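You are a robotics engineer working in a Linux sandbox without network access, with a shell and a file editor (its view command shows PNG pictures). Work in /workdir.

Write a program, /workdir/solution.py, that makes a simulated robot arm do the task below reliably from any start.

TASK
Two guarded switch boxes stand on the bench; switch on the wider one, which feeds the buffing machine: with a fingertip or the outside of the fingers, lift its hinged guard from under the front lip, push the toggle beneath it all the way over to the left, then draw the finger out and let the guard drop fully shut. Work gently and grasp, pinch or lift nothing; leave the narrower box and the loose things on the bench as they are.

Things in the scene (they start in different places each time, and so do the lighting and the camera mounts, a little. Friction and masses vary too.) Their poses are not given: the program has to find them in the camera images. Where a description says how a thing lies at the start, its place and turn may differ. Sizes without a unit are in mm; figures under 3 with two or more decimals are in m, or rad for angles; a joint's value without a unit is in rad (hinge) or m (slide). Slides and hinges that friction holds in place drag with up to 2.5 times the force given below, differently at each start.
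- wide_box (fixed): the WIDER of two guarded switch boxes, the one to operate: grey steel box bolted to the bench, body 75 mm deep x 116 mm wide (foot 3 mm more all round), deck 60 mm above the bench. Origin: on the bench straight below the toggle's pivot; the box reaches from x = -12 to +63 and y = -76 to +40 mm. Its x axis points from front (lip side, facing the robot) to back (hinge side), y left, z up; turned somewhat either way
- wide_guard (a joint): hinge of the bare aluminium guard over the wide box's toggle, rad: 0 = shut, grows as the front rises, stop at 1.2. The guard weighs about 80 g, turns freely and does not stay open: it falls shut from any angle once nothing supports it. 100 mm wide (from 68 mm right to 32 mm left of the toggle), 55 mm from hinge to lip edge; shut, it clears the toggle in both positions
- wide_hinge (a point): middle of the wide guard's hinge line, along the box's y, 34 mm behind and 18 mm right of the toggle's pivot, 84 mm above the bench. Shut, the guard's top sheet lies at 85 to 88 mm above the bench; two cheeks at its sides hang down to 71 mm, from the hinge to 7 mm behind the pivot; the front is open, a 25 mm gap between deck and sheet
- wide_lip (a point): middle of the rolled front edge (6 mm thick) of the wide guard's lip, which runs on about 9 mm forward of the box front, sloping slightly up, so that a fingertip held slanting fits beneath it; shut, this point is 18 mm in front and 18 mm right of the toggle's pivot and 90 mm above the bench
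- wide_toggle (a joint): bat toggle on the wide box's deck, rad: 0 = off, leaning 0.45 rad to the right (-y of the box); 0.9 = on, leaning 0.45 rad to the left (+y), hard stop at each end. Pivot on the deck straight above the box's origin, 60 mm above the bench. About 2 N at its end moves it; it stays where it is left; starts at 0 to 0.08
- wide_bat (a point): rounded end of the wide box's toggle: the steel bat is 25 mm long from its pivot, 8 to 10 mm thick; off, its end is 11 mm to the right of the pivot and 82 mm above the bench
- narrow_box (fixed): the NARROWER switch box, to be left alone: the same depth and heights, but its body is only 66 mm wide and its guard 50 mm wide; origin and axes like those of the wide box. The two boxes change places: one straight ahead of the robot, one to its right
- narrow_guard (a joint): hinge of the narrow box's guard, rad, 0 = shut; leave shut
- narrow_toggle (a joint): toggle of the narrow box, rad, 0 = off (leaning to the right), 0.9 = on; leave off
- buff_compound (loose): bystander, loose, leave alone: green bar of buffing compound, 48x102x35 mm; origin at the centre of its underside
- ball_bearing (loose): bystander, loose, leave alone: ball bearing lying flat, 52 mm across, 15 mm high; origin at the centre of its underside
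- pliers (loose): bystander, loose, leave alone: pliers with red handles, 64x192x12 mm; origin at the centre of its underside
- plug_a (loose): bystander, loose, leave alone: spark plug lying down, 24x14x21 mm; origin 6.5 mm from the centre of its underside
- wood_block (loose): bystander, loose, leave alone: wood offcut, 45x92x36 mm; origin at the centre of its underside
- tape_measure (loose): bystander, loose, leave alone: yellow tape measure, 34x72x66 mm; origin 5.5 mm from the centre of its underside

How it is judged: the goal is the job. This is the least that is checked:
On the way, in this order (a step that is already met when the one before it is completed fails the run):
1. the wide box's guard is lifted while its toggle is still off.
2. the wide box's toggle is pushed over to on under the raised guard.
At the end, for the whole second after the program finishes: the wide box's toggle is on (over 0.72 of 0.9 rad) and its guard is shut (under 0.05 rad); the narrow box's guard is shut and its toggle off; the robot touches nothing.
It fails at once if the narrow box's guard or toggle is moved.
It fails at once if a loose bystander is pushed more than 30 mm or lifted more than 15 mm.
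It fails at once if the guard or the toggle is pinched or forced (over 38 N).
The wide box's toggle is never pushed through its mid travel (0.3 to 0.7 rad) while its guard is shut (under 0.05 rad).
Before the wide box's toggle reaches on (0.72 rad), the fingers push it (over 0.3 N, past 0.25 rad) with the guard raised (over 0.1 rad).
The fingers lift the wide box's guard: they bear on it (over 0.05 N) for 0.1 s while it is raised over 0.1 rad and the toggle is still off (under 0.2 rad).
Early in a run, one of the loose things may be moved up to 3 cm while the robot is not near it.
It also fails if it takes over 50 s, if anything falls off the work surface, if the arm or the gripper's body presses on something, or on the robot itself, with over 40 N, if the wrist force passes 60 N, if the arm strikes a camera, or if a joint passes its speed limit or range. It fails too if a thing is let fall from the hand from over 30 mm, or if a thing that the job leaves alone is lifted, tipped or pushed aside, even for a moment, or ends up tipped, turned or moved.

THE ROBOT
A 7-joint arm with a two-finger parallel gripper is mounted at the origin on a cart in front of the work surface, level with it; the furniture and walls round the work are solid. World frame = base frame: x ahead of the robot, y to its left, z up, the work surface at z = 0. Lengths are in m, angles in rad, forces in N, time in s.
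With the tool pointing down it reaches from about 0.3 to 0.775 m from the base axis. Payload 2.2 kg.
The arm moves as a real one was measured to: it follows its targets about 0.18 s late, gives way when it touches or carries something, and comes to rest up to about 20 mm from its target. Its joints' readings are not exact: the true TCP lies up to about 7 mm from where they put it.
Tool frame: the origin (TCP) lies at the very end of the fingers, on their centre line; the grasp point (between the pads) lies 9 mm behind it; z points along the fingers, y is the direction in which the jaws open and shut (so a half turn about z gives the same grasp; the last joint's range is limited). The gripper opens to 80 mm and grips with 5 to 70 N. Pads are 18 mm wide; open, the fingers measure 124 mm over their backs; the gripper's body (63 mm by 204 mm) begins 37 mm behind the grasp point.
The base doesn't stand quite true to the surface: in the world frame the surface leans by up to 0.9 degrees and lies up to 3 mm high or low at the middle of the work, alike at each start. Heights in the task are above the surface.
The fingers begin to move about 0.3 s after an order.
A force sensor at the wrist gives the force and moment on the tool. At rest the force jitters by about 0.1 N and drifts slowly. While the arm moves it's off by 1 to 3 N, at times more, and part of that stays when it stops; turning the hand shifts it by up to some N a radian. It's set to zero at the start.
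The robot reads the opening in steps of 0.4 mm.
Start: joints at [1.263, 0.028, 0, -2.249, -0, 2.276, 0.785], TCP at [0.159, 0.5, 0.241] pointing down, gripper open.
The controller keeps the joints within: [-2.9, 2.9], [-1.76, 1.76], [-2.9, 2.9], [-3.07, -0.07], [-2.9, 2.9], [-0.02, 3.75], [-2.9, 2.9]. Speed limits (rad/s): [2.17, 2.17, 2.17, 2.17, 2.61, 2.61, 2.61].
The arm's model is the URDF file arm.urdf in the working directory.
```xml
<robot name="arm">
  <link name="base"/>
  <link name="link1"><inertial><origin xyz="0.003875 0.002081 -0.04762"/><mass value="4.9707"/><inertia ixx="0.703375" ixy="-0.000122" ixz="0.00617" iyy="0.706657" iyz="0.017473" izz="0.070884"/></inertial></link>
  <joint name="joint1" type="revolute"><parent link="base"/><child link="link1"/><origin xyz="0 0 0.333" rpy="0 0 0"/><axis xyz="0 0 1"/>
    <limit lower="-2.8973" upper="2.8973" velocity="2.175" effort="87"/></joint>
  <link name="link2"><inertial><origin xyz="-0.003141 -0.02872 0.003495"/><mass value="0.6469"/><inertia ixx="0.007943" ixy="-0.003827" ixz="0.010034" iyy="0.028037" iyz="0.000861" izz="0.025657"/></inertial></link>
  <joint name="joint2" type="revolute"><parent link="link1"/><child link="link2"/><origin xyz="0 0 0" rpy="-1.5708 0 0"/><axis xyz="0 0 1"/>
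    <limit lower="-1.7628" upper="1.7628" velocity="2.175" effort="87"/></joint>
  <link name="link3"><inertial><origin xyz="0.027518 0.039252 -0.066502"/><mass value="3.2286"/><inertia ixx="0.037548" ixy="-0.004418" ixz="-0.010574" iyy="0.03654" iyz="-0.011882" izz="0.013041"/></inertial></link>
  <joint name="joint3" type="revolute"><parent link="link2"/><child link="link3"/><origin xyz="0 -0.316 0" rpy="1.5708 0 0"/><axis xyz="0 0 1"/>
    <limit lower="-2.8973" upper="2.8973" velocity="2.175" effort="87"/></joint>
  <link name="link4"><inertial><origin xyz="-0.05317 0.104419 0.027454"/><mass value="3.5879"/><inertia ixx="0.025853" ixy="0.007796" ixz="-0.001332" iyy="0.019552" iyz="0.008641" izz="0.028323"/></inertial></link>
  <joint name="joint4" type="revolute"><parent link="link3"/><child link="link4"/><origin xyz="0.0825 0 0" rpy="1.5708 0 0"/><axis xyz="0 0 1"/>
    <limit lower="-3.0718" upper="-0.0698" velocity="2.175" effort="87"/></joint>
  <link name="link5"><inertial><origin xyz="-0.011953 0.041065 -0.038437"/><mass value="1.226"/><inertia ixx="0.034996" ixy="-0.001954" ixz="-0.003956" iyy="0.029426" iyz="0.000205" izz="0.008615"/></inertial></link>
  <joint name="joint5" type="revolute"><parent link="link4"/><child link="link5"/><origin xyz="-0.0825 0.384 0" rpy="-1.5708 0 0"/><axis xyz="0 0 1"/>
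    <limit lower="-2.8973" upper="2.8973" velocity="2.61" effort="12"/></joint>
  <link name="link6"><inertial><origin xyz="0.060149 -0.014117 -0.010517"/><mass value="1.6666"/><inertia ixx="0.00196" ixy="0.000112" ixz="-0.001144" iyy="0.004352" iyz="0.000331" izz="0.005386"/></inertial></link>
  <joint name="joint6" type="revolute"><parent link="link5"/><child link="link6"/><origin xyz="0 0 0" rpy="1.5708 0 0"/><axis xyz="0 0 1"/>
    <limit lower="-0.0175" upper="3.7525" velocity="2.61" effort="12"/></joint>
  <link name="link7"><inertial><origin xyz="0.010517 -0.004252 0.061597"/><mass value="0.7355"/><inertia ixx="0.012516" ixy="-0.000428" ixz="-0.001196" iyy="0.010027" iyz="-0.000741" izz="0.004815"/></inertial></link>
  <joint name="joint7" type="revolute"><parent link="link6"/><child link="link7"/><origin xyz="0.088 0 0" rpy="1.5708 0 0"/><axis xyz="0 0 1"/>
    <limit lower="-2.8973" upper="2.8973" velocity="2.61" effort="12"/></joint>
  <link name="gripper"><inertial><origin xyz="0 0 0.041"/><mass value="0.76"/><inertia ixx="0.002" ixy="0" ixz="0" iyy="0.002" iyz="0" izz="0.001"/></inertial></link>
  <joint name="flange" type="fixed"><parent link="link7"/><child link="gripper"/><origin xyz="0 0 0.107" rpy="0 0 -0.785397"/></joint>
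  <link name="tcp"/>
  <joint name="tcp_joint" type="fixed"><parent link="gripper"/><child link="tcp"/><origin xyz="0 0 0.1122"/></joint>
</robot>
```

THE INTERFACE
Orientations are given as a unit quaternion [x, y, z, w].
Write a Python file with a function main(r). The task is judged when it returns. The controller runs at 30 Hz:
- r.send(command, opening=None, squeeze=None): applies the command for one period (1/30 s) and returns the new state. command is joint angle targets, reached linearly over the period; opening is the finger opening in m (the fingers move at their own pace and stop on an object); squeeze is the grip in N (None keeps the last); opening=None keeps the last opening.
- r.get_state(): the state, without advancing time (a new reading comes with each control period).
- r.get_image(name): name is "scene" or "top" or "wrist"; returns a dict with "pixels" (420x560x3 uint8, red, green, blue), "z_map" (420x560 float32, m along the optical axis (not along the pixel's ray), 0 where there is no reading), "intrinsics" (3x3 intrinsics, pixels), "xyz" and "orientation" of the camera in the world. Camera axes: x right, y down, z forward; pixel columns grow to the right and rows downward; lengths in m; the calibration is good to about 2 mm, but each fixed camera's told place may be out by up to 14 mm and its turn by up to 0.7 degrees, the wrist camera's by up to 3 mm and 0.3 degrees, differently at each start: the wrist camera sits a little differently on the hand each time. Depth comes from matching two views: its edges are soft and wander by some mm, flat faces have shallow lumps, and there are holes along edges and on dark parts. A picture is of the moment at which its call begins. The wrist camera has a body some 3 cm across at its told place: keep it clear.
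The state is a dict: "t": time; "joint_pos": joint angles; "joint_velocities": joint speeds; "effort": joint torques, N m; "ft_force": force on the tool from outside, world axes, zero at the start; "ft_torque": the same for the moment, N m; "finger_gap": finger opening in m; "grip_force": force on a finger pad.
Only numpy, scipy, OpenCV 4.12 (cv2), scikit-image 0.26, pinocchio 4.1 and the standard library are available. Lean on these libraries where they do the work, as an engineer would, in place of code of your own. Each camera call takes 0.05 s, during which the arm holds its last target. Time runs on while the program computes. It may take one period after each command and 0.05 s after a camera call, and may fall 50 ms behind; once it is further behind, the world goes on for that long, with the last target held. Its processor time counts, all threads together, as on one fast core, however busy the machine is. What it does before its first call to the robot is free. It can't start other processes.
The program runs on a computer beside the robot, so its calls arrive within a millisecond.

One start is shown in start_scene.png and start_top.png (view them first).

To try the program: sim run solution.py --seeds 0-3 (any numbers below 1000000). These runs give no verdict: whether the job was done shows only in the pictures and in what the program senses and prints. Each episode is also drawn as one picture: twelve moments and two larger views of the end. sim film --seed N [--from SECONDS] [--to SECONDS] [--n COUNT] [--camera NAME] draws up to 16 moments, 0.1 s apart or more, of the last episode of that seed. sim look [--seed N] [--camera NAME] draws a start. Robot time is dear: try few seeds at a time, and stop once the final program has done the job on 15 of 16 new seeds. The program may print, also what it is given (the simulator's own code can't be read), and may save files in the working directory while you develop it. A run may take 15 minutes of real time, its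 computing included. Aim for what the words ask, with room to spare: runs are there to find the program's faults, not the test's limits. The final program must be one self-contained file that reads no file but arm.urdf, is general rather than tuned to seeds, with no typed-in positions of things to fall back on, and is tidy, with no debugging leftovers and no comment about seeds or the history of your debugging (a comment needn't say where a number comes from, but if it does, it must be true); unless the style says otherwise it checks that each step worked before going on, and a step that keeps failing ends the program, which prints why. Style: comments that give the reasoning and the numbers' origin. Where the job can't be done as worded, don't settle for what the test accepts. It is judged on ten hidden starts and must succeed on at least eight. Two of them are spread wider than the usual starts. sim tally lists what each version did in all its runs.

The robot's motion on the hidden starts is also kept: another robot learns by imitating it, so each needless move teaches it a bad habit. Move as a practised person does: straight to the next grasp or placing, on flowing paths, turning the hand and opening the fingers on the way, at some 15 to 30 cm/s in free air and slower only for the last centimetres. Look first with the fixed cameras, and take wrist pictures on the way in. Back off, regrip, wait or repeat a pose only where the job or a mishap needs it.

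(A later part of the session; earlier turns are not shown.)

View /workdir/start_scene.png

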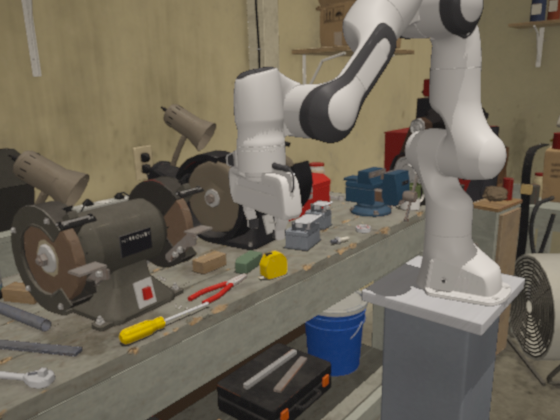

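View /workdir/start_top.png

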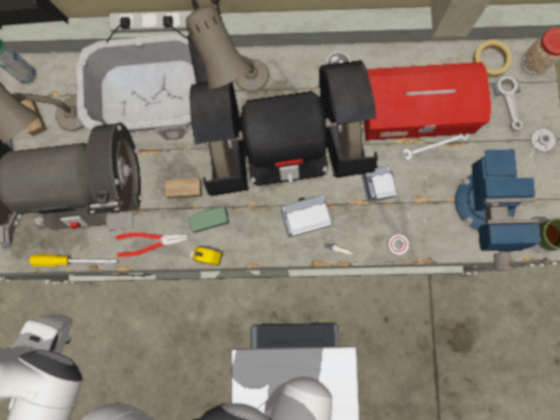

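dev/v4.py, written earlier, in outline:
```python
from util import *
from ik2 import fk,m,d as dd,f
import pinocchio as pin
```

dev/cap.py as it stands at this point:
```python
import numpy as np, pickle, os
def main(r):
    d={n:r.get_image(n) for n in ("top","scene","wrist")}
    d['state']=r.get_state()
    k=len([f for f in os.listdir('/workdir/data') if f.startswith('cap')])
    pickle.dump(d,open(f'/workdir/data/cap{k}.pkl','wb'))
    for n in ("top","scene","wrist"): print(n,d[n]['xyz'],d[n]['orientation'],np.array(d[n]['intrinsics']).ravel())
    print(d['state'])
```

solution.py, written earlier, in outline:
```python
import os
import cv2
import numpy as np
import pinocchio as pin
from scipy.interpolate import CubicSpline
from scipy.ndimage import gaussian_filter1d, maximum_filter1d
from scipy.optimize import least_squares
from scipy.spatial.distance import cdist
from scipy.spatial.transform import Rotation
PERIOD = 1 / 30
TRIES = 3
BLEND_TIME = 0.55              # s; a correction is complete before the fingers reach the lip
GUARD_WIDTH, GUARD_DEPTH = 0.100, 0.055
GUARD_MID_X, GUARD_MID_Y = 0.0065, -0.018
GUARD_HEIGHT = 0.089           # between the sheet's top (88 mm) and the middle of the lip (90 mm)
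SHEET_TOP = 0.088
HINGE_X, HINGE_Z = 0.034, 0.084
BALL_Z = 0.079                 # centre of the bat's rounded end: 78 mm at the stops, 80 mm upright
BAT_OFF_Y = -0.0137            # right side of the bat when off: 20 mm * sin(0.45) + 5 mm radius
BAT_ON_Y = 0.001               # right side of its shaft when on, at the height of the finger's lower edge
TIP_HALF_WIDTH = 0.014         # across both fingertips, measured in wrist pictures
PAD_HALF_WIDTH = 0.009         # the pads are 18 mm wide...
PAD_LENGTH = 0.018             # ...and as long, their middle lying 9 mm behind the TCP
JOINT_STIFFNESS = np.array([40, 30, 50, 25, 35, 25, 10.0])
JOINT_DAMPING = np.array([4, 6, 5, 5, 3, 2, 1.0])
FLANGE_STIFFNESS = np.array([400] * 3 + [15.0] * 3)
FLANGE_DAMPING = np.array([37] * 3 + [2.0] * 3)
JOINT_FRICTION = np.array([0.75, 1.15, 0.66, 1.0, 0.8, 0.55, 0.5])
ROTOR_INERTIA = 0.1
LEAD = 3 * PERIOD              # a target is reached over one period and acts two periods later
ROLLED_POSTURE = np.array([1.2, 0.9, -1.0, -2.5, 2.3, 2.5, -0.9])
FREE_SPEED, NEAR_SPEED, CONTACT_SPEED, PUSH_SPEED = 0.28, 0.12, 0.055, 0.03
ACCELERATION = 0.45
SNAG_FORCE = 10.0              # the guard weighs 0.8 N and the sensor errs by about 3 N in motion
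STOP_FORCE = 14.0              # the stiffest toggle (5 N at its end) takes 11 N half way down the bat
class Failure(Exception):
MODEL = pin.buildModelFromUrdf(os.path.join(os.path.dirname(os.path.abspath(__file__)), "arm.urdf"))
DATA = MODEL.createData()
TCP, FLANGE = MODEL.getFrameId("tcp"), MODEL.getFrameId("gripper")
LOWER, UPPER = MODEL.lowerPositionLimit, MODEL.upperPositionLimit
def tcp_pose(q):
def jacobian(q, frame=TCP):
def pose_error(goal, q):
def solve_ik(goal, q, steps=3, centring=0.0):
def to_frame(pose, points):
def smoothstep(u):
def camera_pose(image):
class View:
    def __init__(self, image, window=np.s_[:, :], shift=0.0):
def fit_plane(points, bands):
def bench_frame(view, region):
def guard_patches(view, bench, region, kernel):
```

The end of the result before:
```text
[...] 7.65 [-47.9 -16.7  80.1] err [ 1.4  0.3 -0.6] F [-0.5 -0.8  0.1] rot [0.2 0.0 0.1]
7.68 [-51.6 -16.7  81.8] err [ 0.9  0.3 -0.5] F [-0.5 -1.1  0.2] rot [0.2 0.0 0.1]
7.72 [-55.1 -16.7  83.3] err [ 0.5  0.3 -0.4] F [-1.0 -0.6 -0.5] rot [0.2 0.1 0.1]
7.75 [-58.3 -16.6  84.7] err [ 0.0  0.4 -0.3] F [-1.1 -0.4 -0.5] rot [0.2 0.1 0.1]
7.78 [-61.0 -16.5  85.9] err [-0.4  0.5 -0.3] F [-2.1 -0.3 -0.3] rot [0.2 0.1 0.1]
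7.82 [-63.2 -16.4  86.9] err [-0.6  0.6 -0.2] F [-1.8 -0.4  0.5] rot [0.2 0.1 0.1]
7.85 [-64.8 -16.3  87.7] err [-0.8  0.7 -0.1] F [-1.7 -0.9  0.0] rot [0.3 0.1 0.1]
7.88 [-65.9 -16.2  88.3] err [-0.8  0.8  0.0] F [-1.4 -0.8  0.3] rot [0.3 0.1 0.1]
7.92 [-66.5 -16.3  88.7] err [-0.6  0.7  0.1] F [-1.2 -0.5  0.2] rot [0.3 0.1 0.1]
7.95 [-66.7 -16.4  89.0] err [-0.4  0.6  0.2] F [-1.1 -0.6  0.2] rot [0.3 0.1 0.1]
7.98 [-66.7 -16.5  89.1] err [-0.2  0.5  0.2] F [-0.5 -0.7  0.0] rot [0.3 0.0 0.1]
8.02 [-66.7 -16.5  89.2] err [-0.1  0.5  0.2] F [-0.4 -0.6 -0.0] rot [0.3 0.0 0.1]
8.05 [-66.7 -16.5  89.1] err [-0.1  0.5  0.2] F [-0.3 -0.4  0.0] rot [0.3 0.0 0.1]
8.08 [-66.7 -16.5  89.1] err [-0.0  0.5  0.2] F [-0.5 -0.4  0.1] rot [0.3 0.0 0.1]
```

```bash
cd /workdir; sim film --seed 2 --from 3.9 --to 7.8 --n 16 --camera wrist; sim film --seed 2 --from 4 --to 7 --n 4 --camera scene
```

View /workdir/pics/film_11_2.png

```text
picture: /workdir/pics/part_0_2.png
picture: /workdir/pics/part_1_2.png
```

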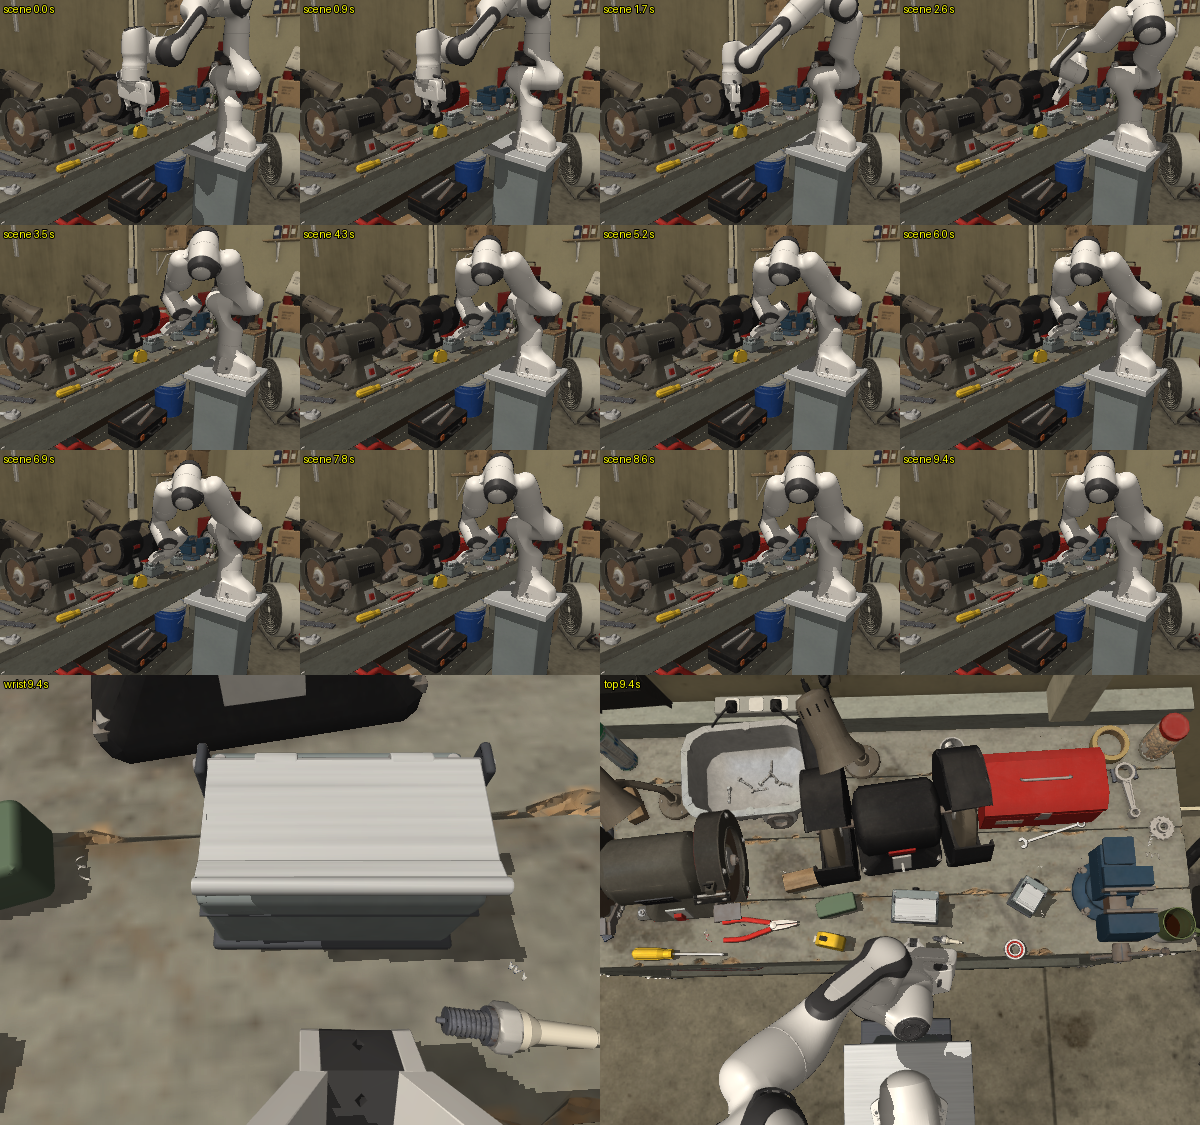

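View /workdir/pics/part_0_2.png

View /workdir/pics/part_1_2.png

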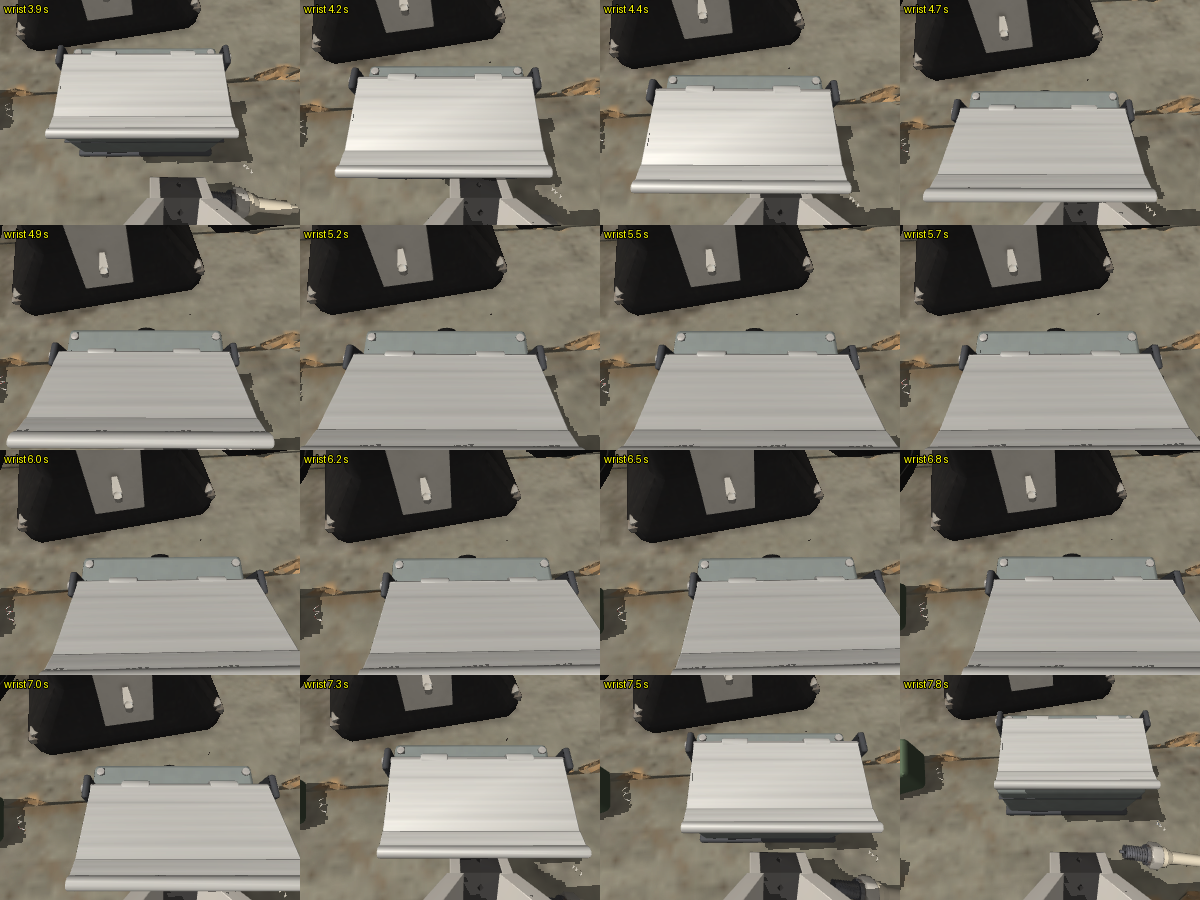

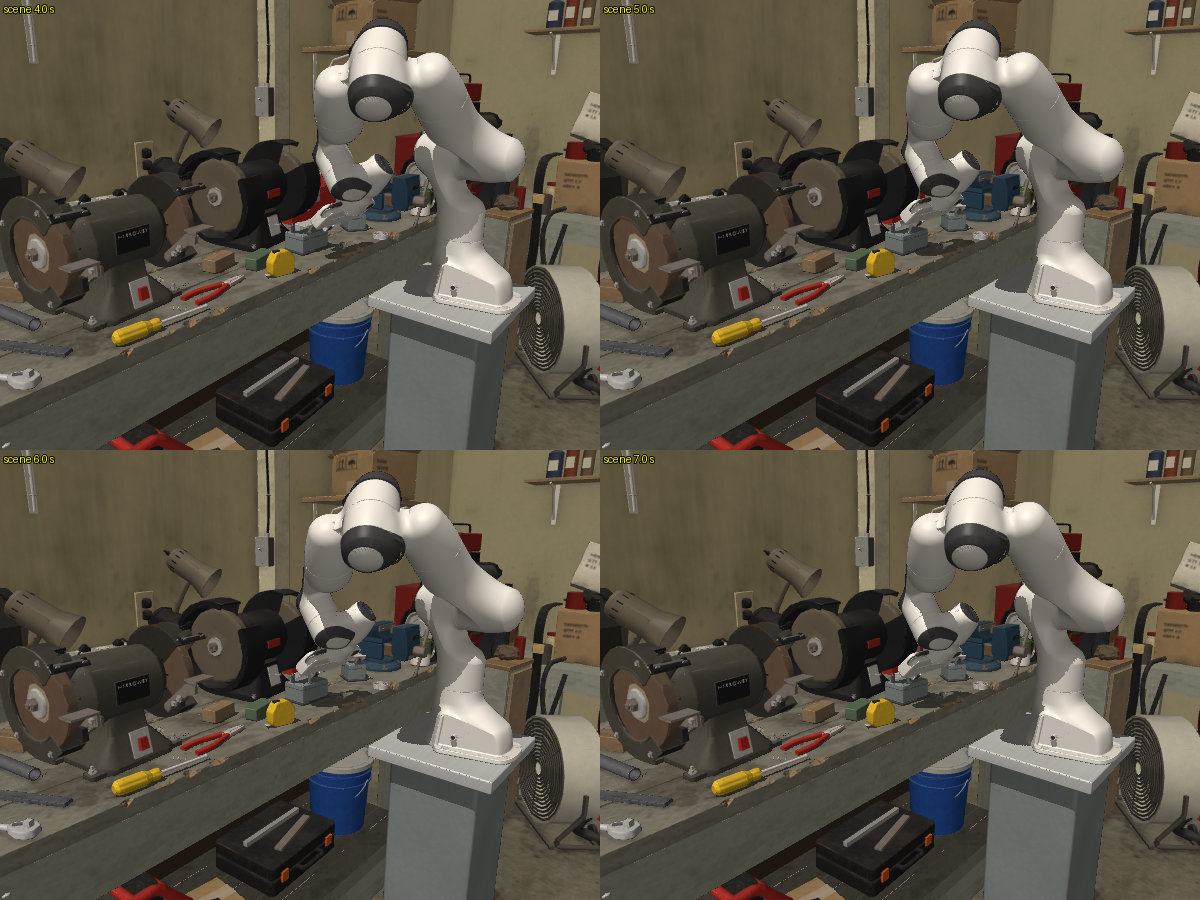

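```bash
cd /workdir/dev; cat > t5.py <<'E'
import sys,pickle,time;sys.path.insert(0,'..')
from solution import *
from v4 import plot,cm
np.set_printoptions(precision=0,suppress=True,linewidth=200)
d=pickle.load(open('../data/sur0.pkl','rb'));box,col=survey(d['top']);W=[]
for s,im in d['ims'][1:]:
    hand=tcp_pose(s['joint_pos']);v=View(im,np.s_[::2,::2],hand.rotation@camera_shift(im,hand));b=locate(v,hand,box);p=to_frame(b,v.points[v.valid]);W.append(p[(p[:,1]>.036)&(p[:,2]>.07)&(p[:,0]>-.06)])
W=np.vstack(W);C=to_frame(box,col);C=C[C[:,2]>.07]
o=[]
for ax,lim in(([0,2],(-80,100,40,340)),([1,0],(-40,200,-120,180))):
    pts=np.vstack([W[:,ax],C[(C[:,1]<.13)|(ax[0]==1)][:,ax]])*1000;c=np.zeros((len(pts),3),np.uint8);c[:len(W)]=(255,150,0);c[len(W):]=(0,0,255);im=plot(pts,c,lim,3,20);o.append(cv2.erode(im,np.ones((2,2))))
cv2.imwrite('../pics/m.png',np.hstack(o))
q=ROLLED_POSTURE
for sl in(48,44,40,36):
  for ro in(-18,-12,-6,0,6):
    st=Stroke(np.radians(sl),np.radians(ro));q=solve_ik(box*st.pose(st.pushed),q,60,.02);c,r=arm_spheres(q)
    above=np.maximum(c[:,2:]-col[:,2],0);D=(np.hypot(cdist(c[:,:2],col[:,:2]),above)-r[:,None]).min(1)*1000
    D2=(cdist(to_frame(box,c),np.vstack([W[::5],C[C[:,2]>.2]])).min(1)-r)*1000
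    print(sl,ro,'col',np.r_[D[:18].min(),D[18:]],'true',np.r_[D2[:18].min(),D2[18:]])
E
python3 t5.py
```

View /workdir/pics/m.png

```text
48 -18 col [  1. -12.  32.  69.  42.  30.] true [12. -0. 34. 69. 42. 30.]
48 -12 col [-1. -7. 33. 70. 41. 31.] true [ 8.  1. 35. 70. 41. 31.]
48 -6 col [-6. -1. 34. 70. 41. 31.] true [ 2.  6. 36. 71. 41. 31.]
48 0 col [-11.   7.  35.  71.  41.  32.] true [-4. 12. 37. 72. 41. 32.]
48 6 col [-16.  14.  36.  72.  41.  32.] true [-10.  19.  37.  72.  41.  32.]
44 -18 col [  4. -10.  38.  76.  46.  41.] true [15. -0. 39. 77. 46. 41.]
44 -12 col [ 1. -4. 39. 77. 47. 41.] true [11.  6. 40. 78. 47. 41.]
44 -6 col [-3.  3. 40. 77. 47. 42.] true [ 6. 10. 41. 79. 47. 42.]
44 0 col [-8. 10. 40. 78. 47. 42.] true [-0. 15. 42. 80. 47. 42.]
44 6 col [-13.  17.  41.  79.  48.  43.] true [-6. 22. 42. 81. 48. 43.]
40 -18 col [ 6. -7. 44. 83. 54. 52.] true [19. -2. 45. 85. 54. 52.]
40 -12 col [ 4. -0. 45. 84. 54. 53.] true [15.  5. 46. 86. 54. 53.]
40 -6 col [-1.  6. 45. 85. 54. 53.] true [ 9. 12. 46. 87. 54. 53.]
40 0 col [-5. 13. 46. 85. 54. 54.] true [ 4. 19. 47. 88. 54. 54.]
40 6 col [-10.  20.  47.  86.  55.  55.] true [-2. 26. 48. 88. 55. 55.]
36 -18 col [ 8. -3. 49. 90. 61. 64.] true [22. -0. 50. 92. 61. 64.]
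36 -12 col [ 6.  2. 50. 91. 61. 65.] true [18.  6. 51. 93. 61. 65.]
36 -6 col [ 1.  8. 51. 92. 62. 66.] true [13. 12. 52. 93. 62. 66.]
36 0 col [-3. 15. 52. 93. 62. 67.] true [ 7. 19. 53. 94. 62. 67.]
36 6 col [-7. 22. 53. 94. 62. 68.] true [ 2. 27. 54. 95. 62. 68.]
```

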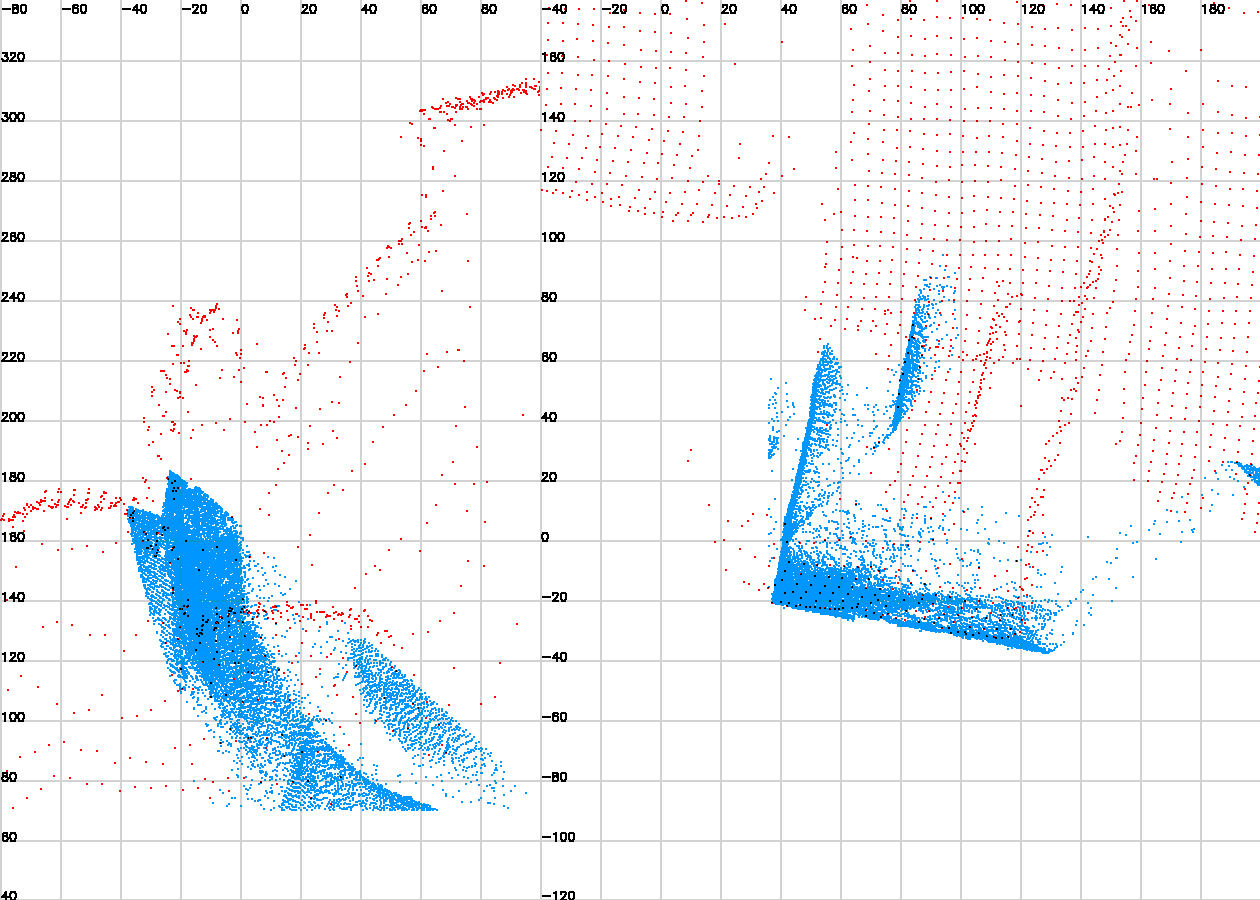

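```bash
cd /workdir; rm pics/look_*; for s in $(seq 28 87); do sim look --seed $s --camera top >/dev/null; done; python3 -c "
import cv2,numpy as np,glob,re
fs=sorted(glob.glob('pics/look_*.png'),key=lambda f:int(re.findall(r'\d+',f)[0]))
im=[cv2.imread(f)[135:285,180:500].copy() for f in fs]
for k,i in enumerate(im): cv2.putText(i,str(k+28),(5,145),0,.6,(0,255,255),2)
cv2.imwrite('pics/m.png',np.vstack([np.hstack(im[i:i+6]) for i in range(0,60,6)]))"
```

View /workdir/pics/m.png

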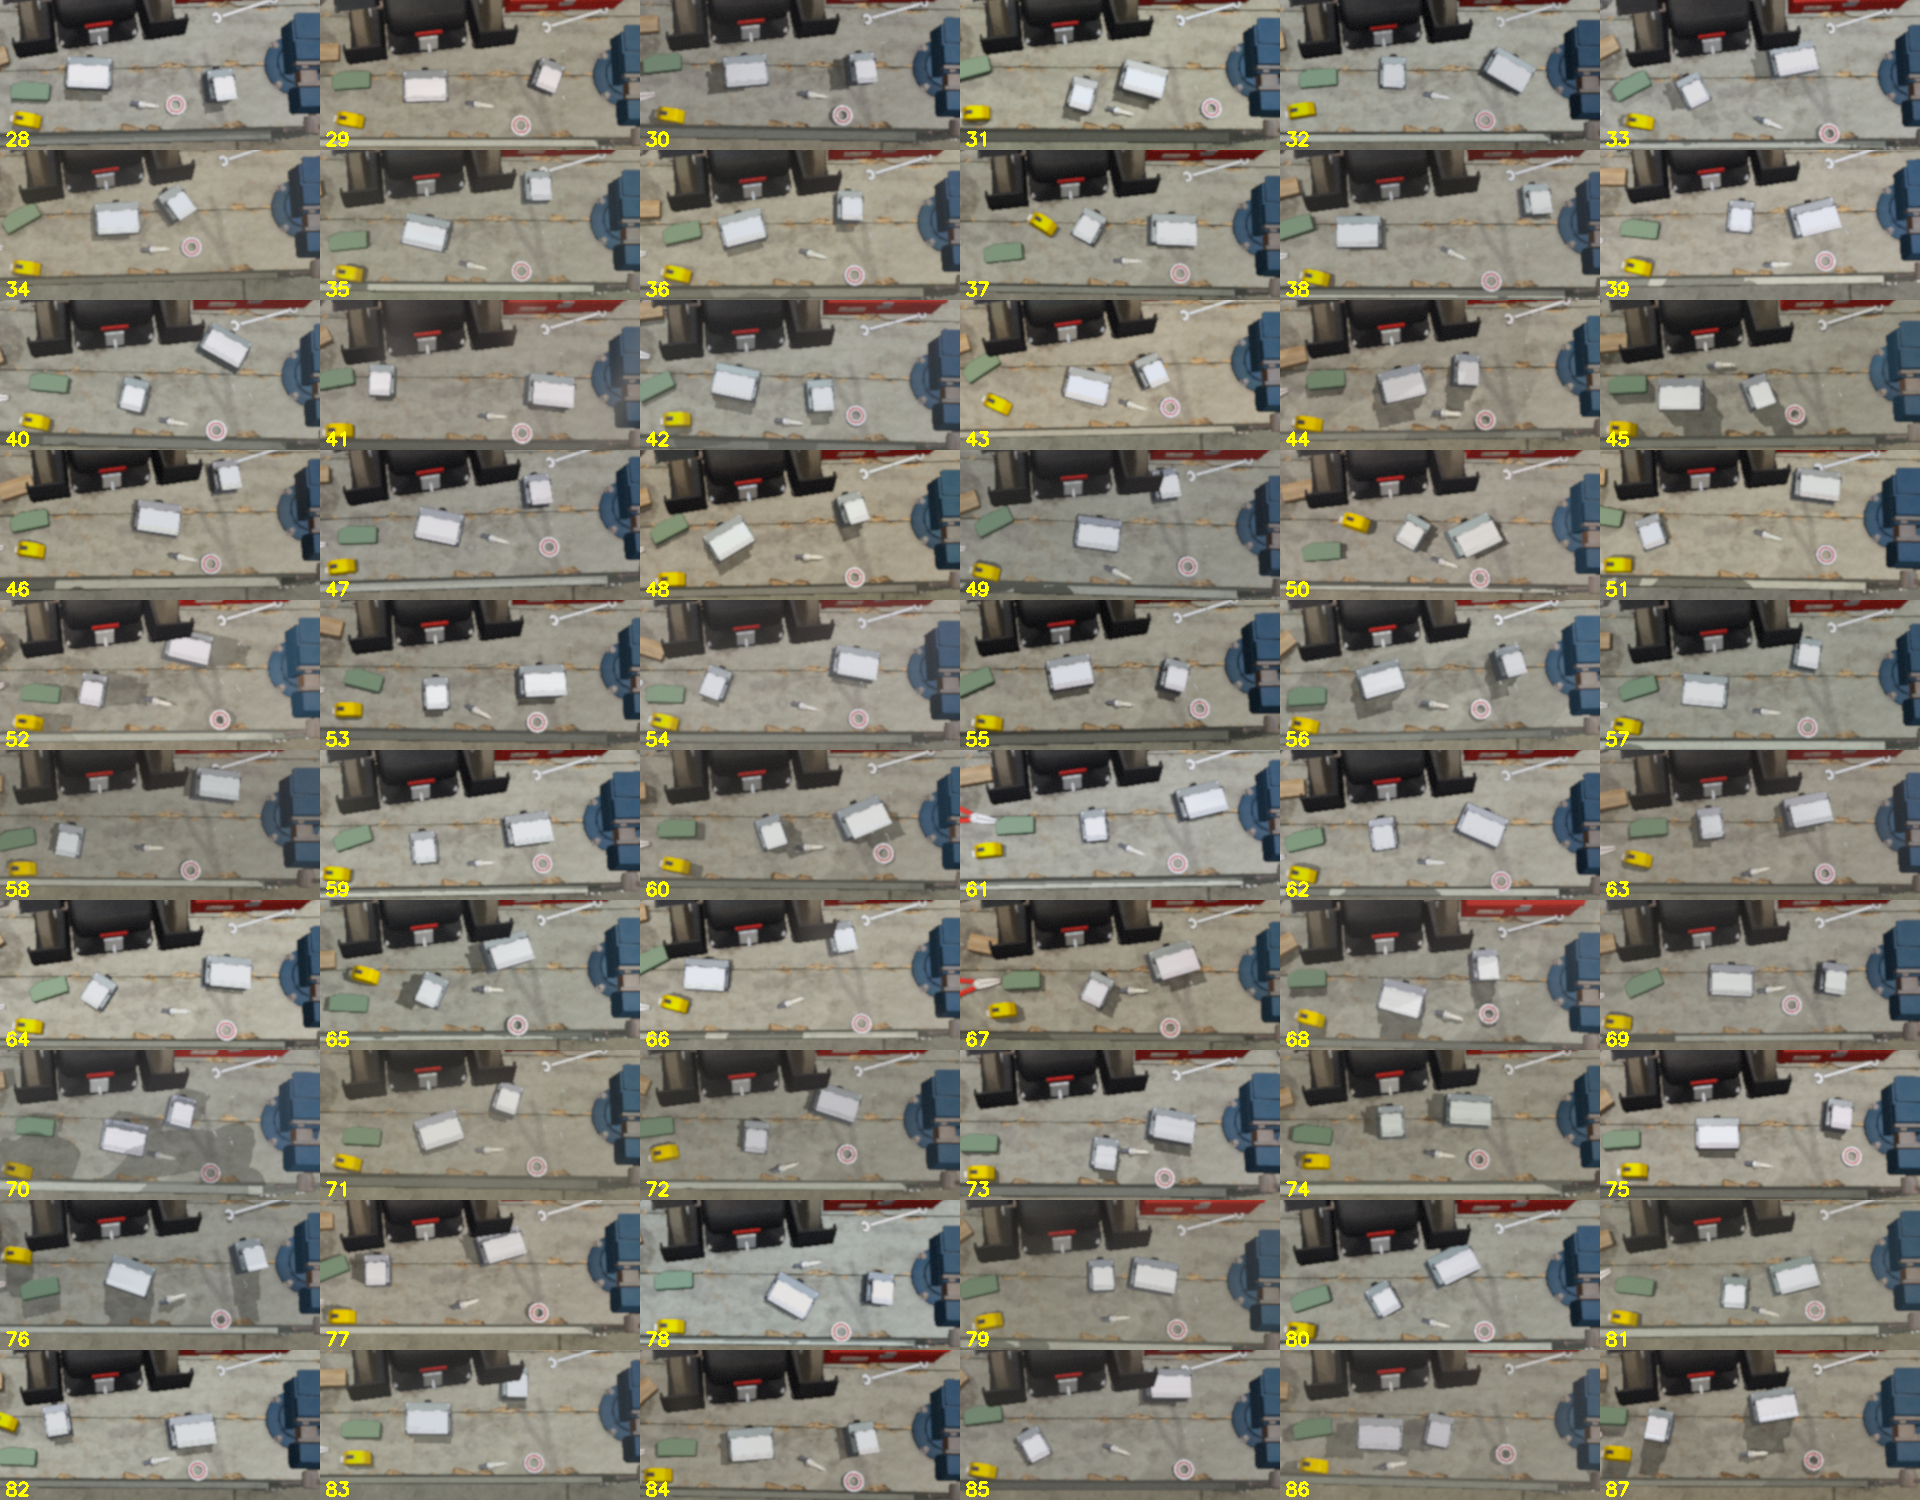

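```bash
cd /workdir; for s in 85 52 40 77 78 48 41 31 73 66; do sim run dev/cap.py --seeds $s >/dev/null; done; cd dev; cat > t6.py <<'E'
import sys,pickle,time;sys.path.insert(0,'..')
from solution import *
from v4 import plot,cm
np.set_printoptions(precision=0,suppress=True,linewidth=200)
names=[0,1,2,3,27,9,14,18,4,85,52,40,77,78,48,41,31,73,66]
for k,nm in enumerate(names):
  d=pickle.load(open(f'../data/cap{k}.pkl','rb'))
  try:box,col=survey(d['top'])
  except Failure as e:print(nm,e);continue
  print(nm,box.translation[:2]*1000,'%.0f'%np.degrees(pin.rpy.matrixToRpy(box.rotation)[2]),end=' ');q=ROLLED_POSTURE
  for op in(0,.04):
   out=[]
   for sl,ro in((48,0),(40,0),(53,0),(48,-10),(48,10),(40,-10)):
    st=Stroke(np.radians(sl),np.radians(ro));off=op*st.rotation[:,1];q=solve_ik(box*st.pose(st.under_lip+off),q,60,.02)
    out.append(1000*min(clearance(solve_ik(box*st.pose(p+off),q,5),col) for p in(st.way_in[0][0],st.way_in[1][0]-[0,0,.005],st.beside,st.pushed+[0,.002,.002],st.way_out[1][0])))
   print(np.array(out),end=' ')
  print('mg %.2f'%np.minimum(q-LOWER,UPPER-q).min())
d=pickle.load(open(f'../data/cap2.pkl','rb'));v=View(d['wrist']);F=to_frame(tcp_pose(d['state']['joint_pos']),v.points[v.valid])*1000;F=F[F[:,2]<10]
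a=plot(F[:,[1,2]],cm(F[:,:1],-10,15)[:,0],(-70,70,-45,10),8,10);b=plot(F[:,[1,0]],cm(F[:,2:],-30,0)[:,0],(-70,70,-20,20),8,10)
cv2.imwrite('../pics/m.png',np.vstack([a,b,cv2.resize(np.hstack([d['wrist']['pixels'][300:,:,::-1],cm(d['wrist']['z_map'][300:],.08,.14)]),(1120,120))]))
E
python3 t6.py
```

View /workdir/pics/m.png

```text
0 [474.  68.] 1 [55. 51. 49. 50. 61. 45.] [79. 80. 75. 70. 76. 78.] mg 0.10
1 [ 523. -247.] 3 [40. 40. 40. 41. 41. 41.] [-0.  0. -0.  2.  2.  2.] mg 0.86
2 [476. -11.] -2 [88. 93. 85. 96. 81. 92.] [ 91. 105.  82.  93.  92. 107.] mg 0.16
3 [ 468. -200.] 10 [80. 95. 70. 80. 81. 96.] [74. 74. 72. 76. 76. 76.] mg 0.73
27 [ 598. -240.] -3 [-11.  -5. -16.  -7. -20.   0.] [-6.  0. -9. -2. -8.  3.] mg 0.72
9 [ 555. -204.] 23 [15. 31.  5. 15. 16. 31.] [28. 30. 21. 18. 30. 31.] mg 1.06
14 [ 573. -244.] 6 [17. 22. 13. 25.  9. 30.] [3. 4. 4. 7. 3. 6.] mg 0.93
18 [ 501. -156.] -8 [25. 18. 29. 15. 33. 10.] [55. 51. 53. 51. 58. 47.] mg 0.39
4 [442. 149.] -3 [27. 20. 31. 18. 35. 11.] [41. 35. 44. 36. 43. 30.] mg 0.14
85 [ 587. -248.] -1 [ -6.  -0. -10.   2. -14.   7.] [ 4.  9. -0.  7.  1. 12.] mg 0.78
52 [ 565. -206.] -14 [ -9.   5. -18. -12.  -9.   3.] [12. 17.  8.  2.  9. 14.] mg 0.39
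40 [ 561. -267.] -32 [-24. -23. -28. -23. -29. -24.] [-11.  -7. -12.  -9. -11.  -5.] mg 0.26
77 [ 547. -172.] 14 [ 7. 22. -3.  7.  8. 23.] [18. 30.  9.  8. 29. 24.] mg 0.91
78 [469. -90.] -30 [ 89. 105.  80.  87.  94. 103.] [106. 120.  98.  96. 112. 111.] mg 0.14
48 [462.  49.] 25 [76. 75. 66. 75. 78. 73.] [51. 56. 48. 40. 66. 46.] mg 0.52
41 [ 452. -290.] -8 [30. 32. 29. 29. 36. 31.] [ -7.  -6.  -9. -10.   1.  -9.] mg 0.72
31 [ 483. -179.] -17 [27. 22. 30. 21. 33. 16.] [54. 51. 57. 53. 57. 49.] mg 0.27
73 [ 487. -276.] -9 [41. 38. 44. 39. 47. 35.] [17. 19. 16. 17. 24. 19.] mg 0.66
66 [472. 127.] -3 [26. 20. 18. 18. 31. 12.] [35. 29. 28. 30. 37. 25.] mg 0.13
```

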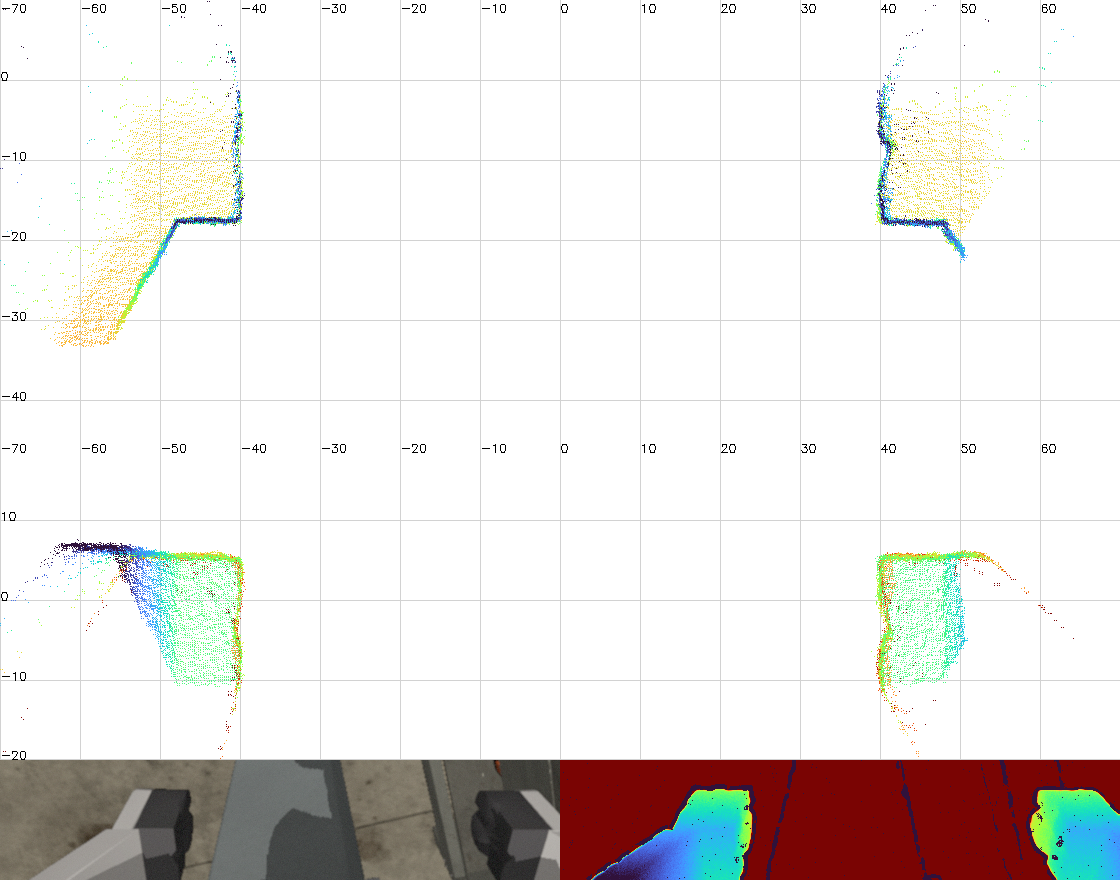

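```bash
cd /workdir/dev; cat > t7.py <<'E'
import sys,pickle,time;sys.path.insert(0,'..')
from solution import *
from v4 import plot,cm
np.set_printoptions(precision=0,suppress=True,linewidth=200)
names=[0,1,2,3,27,9,14,18,4,85,52,40,77,78,48,41,31,73,66];ims=[]
for nm in (1,27,85,52,40,41):
  d=pickle.load(open(f'../data/cap{names.index(nm)}.pkl','rb'));box,col=survey(d['top']);q=ROLLED_POSTURE
  col=col[np.argsort(col[:,2])];im=cv2.erode(plot(np.c_[-col[:,1],col[:,0]]*1000,cm(col[:,2:],0,.33)[:,0],(0,550,300,750),1.1,50),np.ones((3,3)))
  for op in(0,.04):
    st=Stroke(np.radians(48),0.);off=op*st.rotation[:,1];q=solve_ik(box*st.pose(st.under_lip+off),q,60,.02)
    for n,p in(('front',st.way_in[0][0]),('beside',st.beside),('pushed',st.pushed)):
      c,r=arm_spheres(solve_ik(box*st.pose(p+off),q,5));D=np.hypot(cdist(c[:,:2],col[:,:2]),np.maximum(c[:,2:]-col[:,2],0))-r[:,None]
      i,j=np.unravel_index(D.argmin(),D.shape);dd=D.min(1)*1000;print(nm,op,n,np.r_[dd[:18].min(),dd[18:]],i,c[i]*1000,col[j]*1000)
      if op==0 and n=='pushed':
        for a,b in zip(c,r):cv2.circle(im,(int(-a[1]*1100),int((750-a[0]*1000)*1.1)),int(b*1100),(0,0,0))
  ims.append(im)
cv2.imwrite('../pics/m.png',np.vstack([np.hstack(ims[:3]),np.hstack(ims[3:])]))
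E
python3 t7.py
```

View /workdir/pics/m.png

```text
1 0 front [ 40. 115.  98. 111. 154. 146.] 17 [ 411. -371.  152.] [ 413. -441.  159.]
1 0 beside [ 52.  80.  98. 103. 102.  96.] 17 [ 468. -368.  150.] [ 433. -442.  147.]
1 0 pushed [ 54.  59. 104. 125.  97.  87.] 0 [ 480. -183.  125.] [ 558. -168.  175.]
1 0.04 front [ -0. 119.  59.  77. 149. 134.] 17 [ 414. -411.  152.] [ 413. -441.  159.]
1 0.04 beside [ 14. 117.  59.  67. 117. 120.] 17 [ 471. -407.  150.] [ 488. -448.  166.]
1 0.04 pushed [ 37.  95.  82.  88. 107. 107.] 17 [ 469. -384.  150.] [ 488. -448.  166.]
27 0 front [ 49.  52.  96. 132.  96.  81.] 0 [ 504. -193.  127.] [ 578. -191.  158.]
27 0 beside [-8. 30. 50. 82. 46. 35.] 0 [ 562. -195.  125.] [ 578. -197.  180.]
27 0 pushed [-11.   7.  35.  71.  43.  30.] 0 [ 563. -172.  125.] [ 576. -171.  164.]
27 0.04 front [ 48.  86. 104. 114. 102.  99.] 17 [ 472. -391.  152.] [ 458. -468.  153.]
27 0.04 beside [ 10.  69.  80. 107.  53.  55.] 0 [ 560. -235.  125.] [ 586. -212.  150.]
27 0.04 pushed [-5. 46. 62. 92. 46. 44.] 0 [ 561. -212.  125.] [ 579. -202.  177.]
85 0 front [ 55.  61. 106. 135. 101.  89.] 0 [ 492. -203.  127.] [ 568. -182.  172.]
85 0 beside [-1. 38. 60. 92. 51. 45.] 0 [ 549. -204.  125.] [ 573. -200.  174.]
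85 0 pushed [-6. 15. 45. 80. 49. 38.] 0 [ 549. -180.  125.] [ 568. -176.  174.]
85 0.04 front [ 42.  95.  91.  98. 110. 109.] 17 [ 467. -403.  152.] [ 440. -469.  156.]
85 0.04 beside [18. 78. 89. 99. 62. 66.] 0 [ 548. -244.  125.] [ 581. -217.  136.]
85 0.04 pushed [  5.  54.  71. 101.  53.  54.] 0 [ 549. -220.  125.] [ 575. -207.  164.]
52 0 front [ 60.  53. 110. 146. 109.  92.] 18 [ 502. -214.  197.] [ 575. -209.  200.]
52 0 beside [ 6.  3. 56. 92. 59. 45.] 18 [ 558. -228.  195.] [ 576. -215.  193.]
52 0 pushed [-1. -9. 49. 86. 56. 37.] 18 [ 563. -205.  195.] [ 574. -204.  202.]
52 0.04 front [ 74.  72. 125. 159. 118. 107.] 18 [ 493. -253.  197.] [ 576. -215.  193.]
52 0.04 beside [ 20.  39.  74. 107.  70.  59.] 0 [ 528. -194.  125.] [ 573. -192.  188.]
52 0.04 pushed [13. 17. 63. 98. 61. 53.] 0 [ 533. -171.  125.] [ 569. -159.  184.]
40 0 front [ 22.  51.  88. 116.  68.  46.] 0 [ 503. -179.  127.] [ 549. -169.  170.]
40 0 beside [-20.  53.  45.  74.  25.   9.] 0 [ 552. -209.  125.] [ 557. -209.  182.]
40 0 pushed [-25.  33.  28.  60.  14.  -4.] 0 [ 564. -189.  125.] [ 564. -189.  224.]
40 0.04 front [ 49.  89. 113. 143.  85.  78.] 0 [ 482. -212.  127.] [ 556. -213.  186.]
40 0.04 beside [ 14.  90.  79. 102.  47.  37.] 0 [ 530. -243.  125.] [ 556. -213.  186.]
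40 0.04 pushed [-9. 67. 58. 85. 31. 25.] 0 [ 543. -223.  125.] [ 556. -213.  186.]
41 0 front [ 53. 134. 124. 156. 197. 162.] 16 [ 340. -392.  127.] [ 377. -461.  146.]
41 0 beside [ 30. 130.  95. 119. 163. 157.] 16 [ 397. -400.  125.] [ 403. -455.  168.]
41 0 pushed [ 53. 129. 117. 138. 155. 151.] 16 [ 400. -377.  125.] [ 407. -455.  170.]
41 0.04 front [ 25.  96.  95. 132. 165. 136.] 16 [ 335. -432.  127.] [ 369. -469.  125.]
41 0.04 beside [ -7.  91.  59.  90. 146. 126.] 16 [ 391. -440.  125.] [ 393. -457.  172.]
41 0.04 pushed [ 15. 114.  80. 107. 164. 140.] 16 [ 395. -416.  125.] [ 403. -455.  168.]
```

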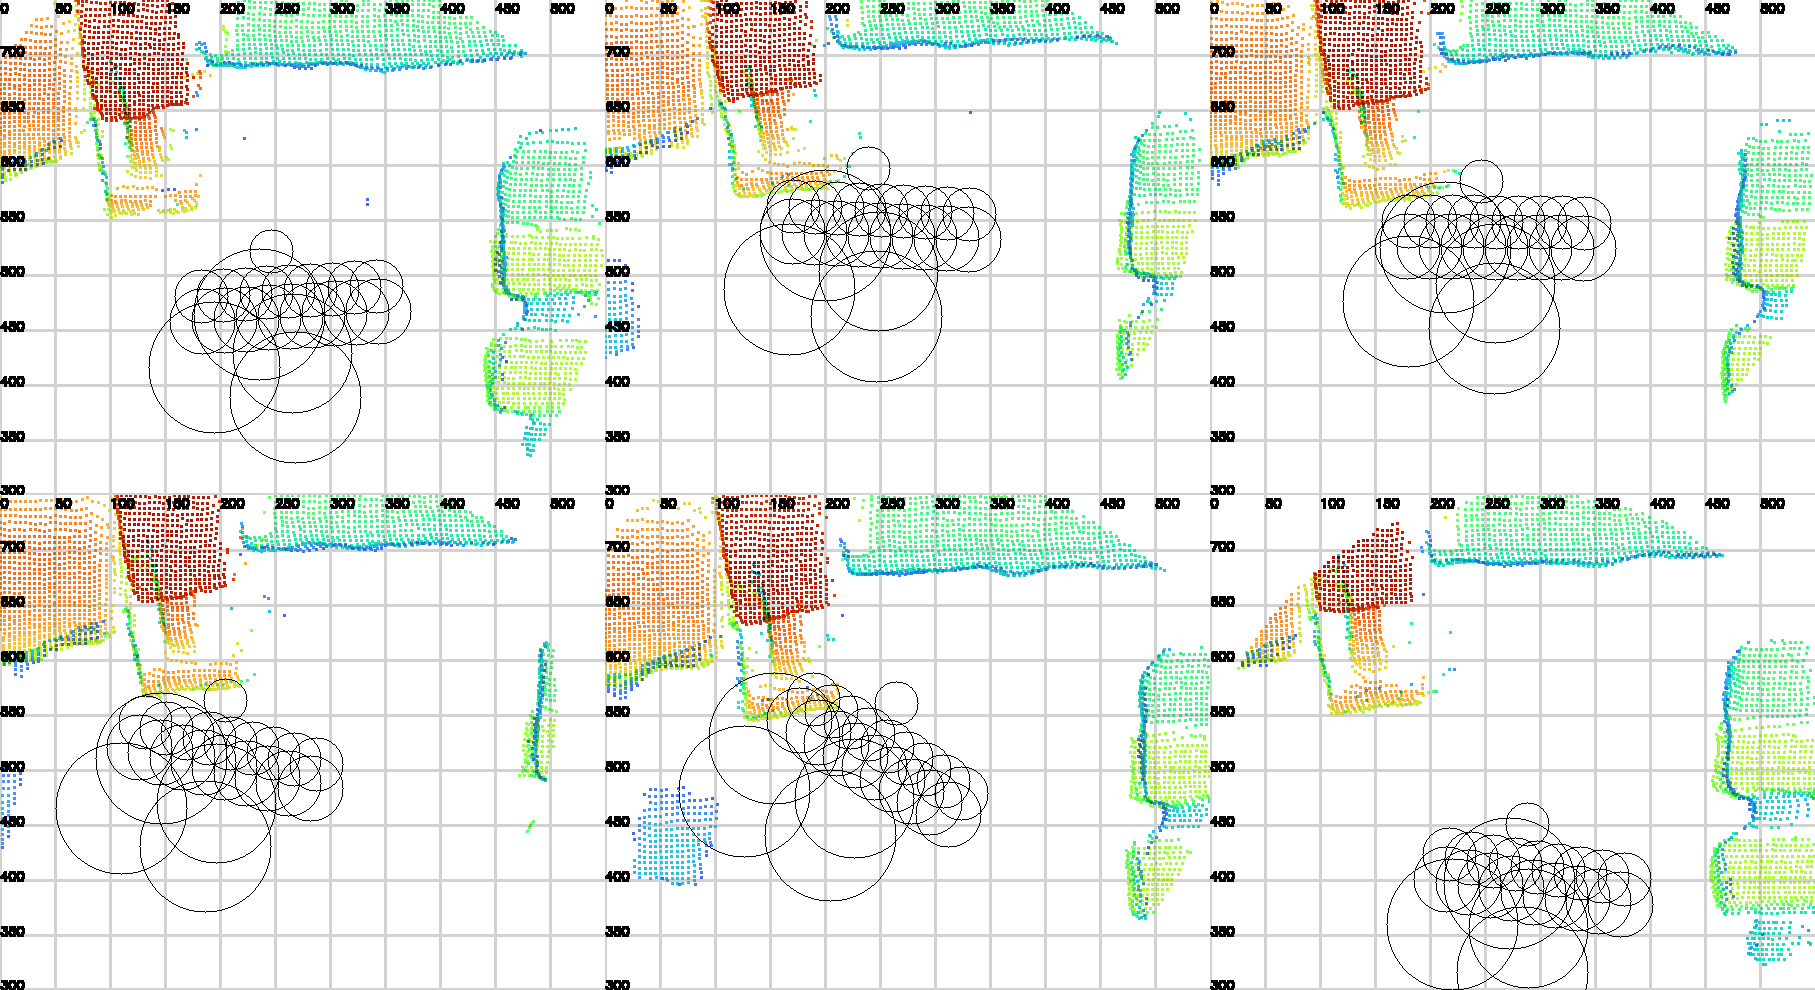

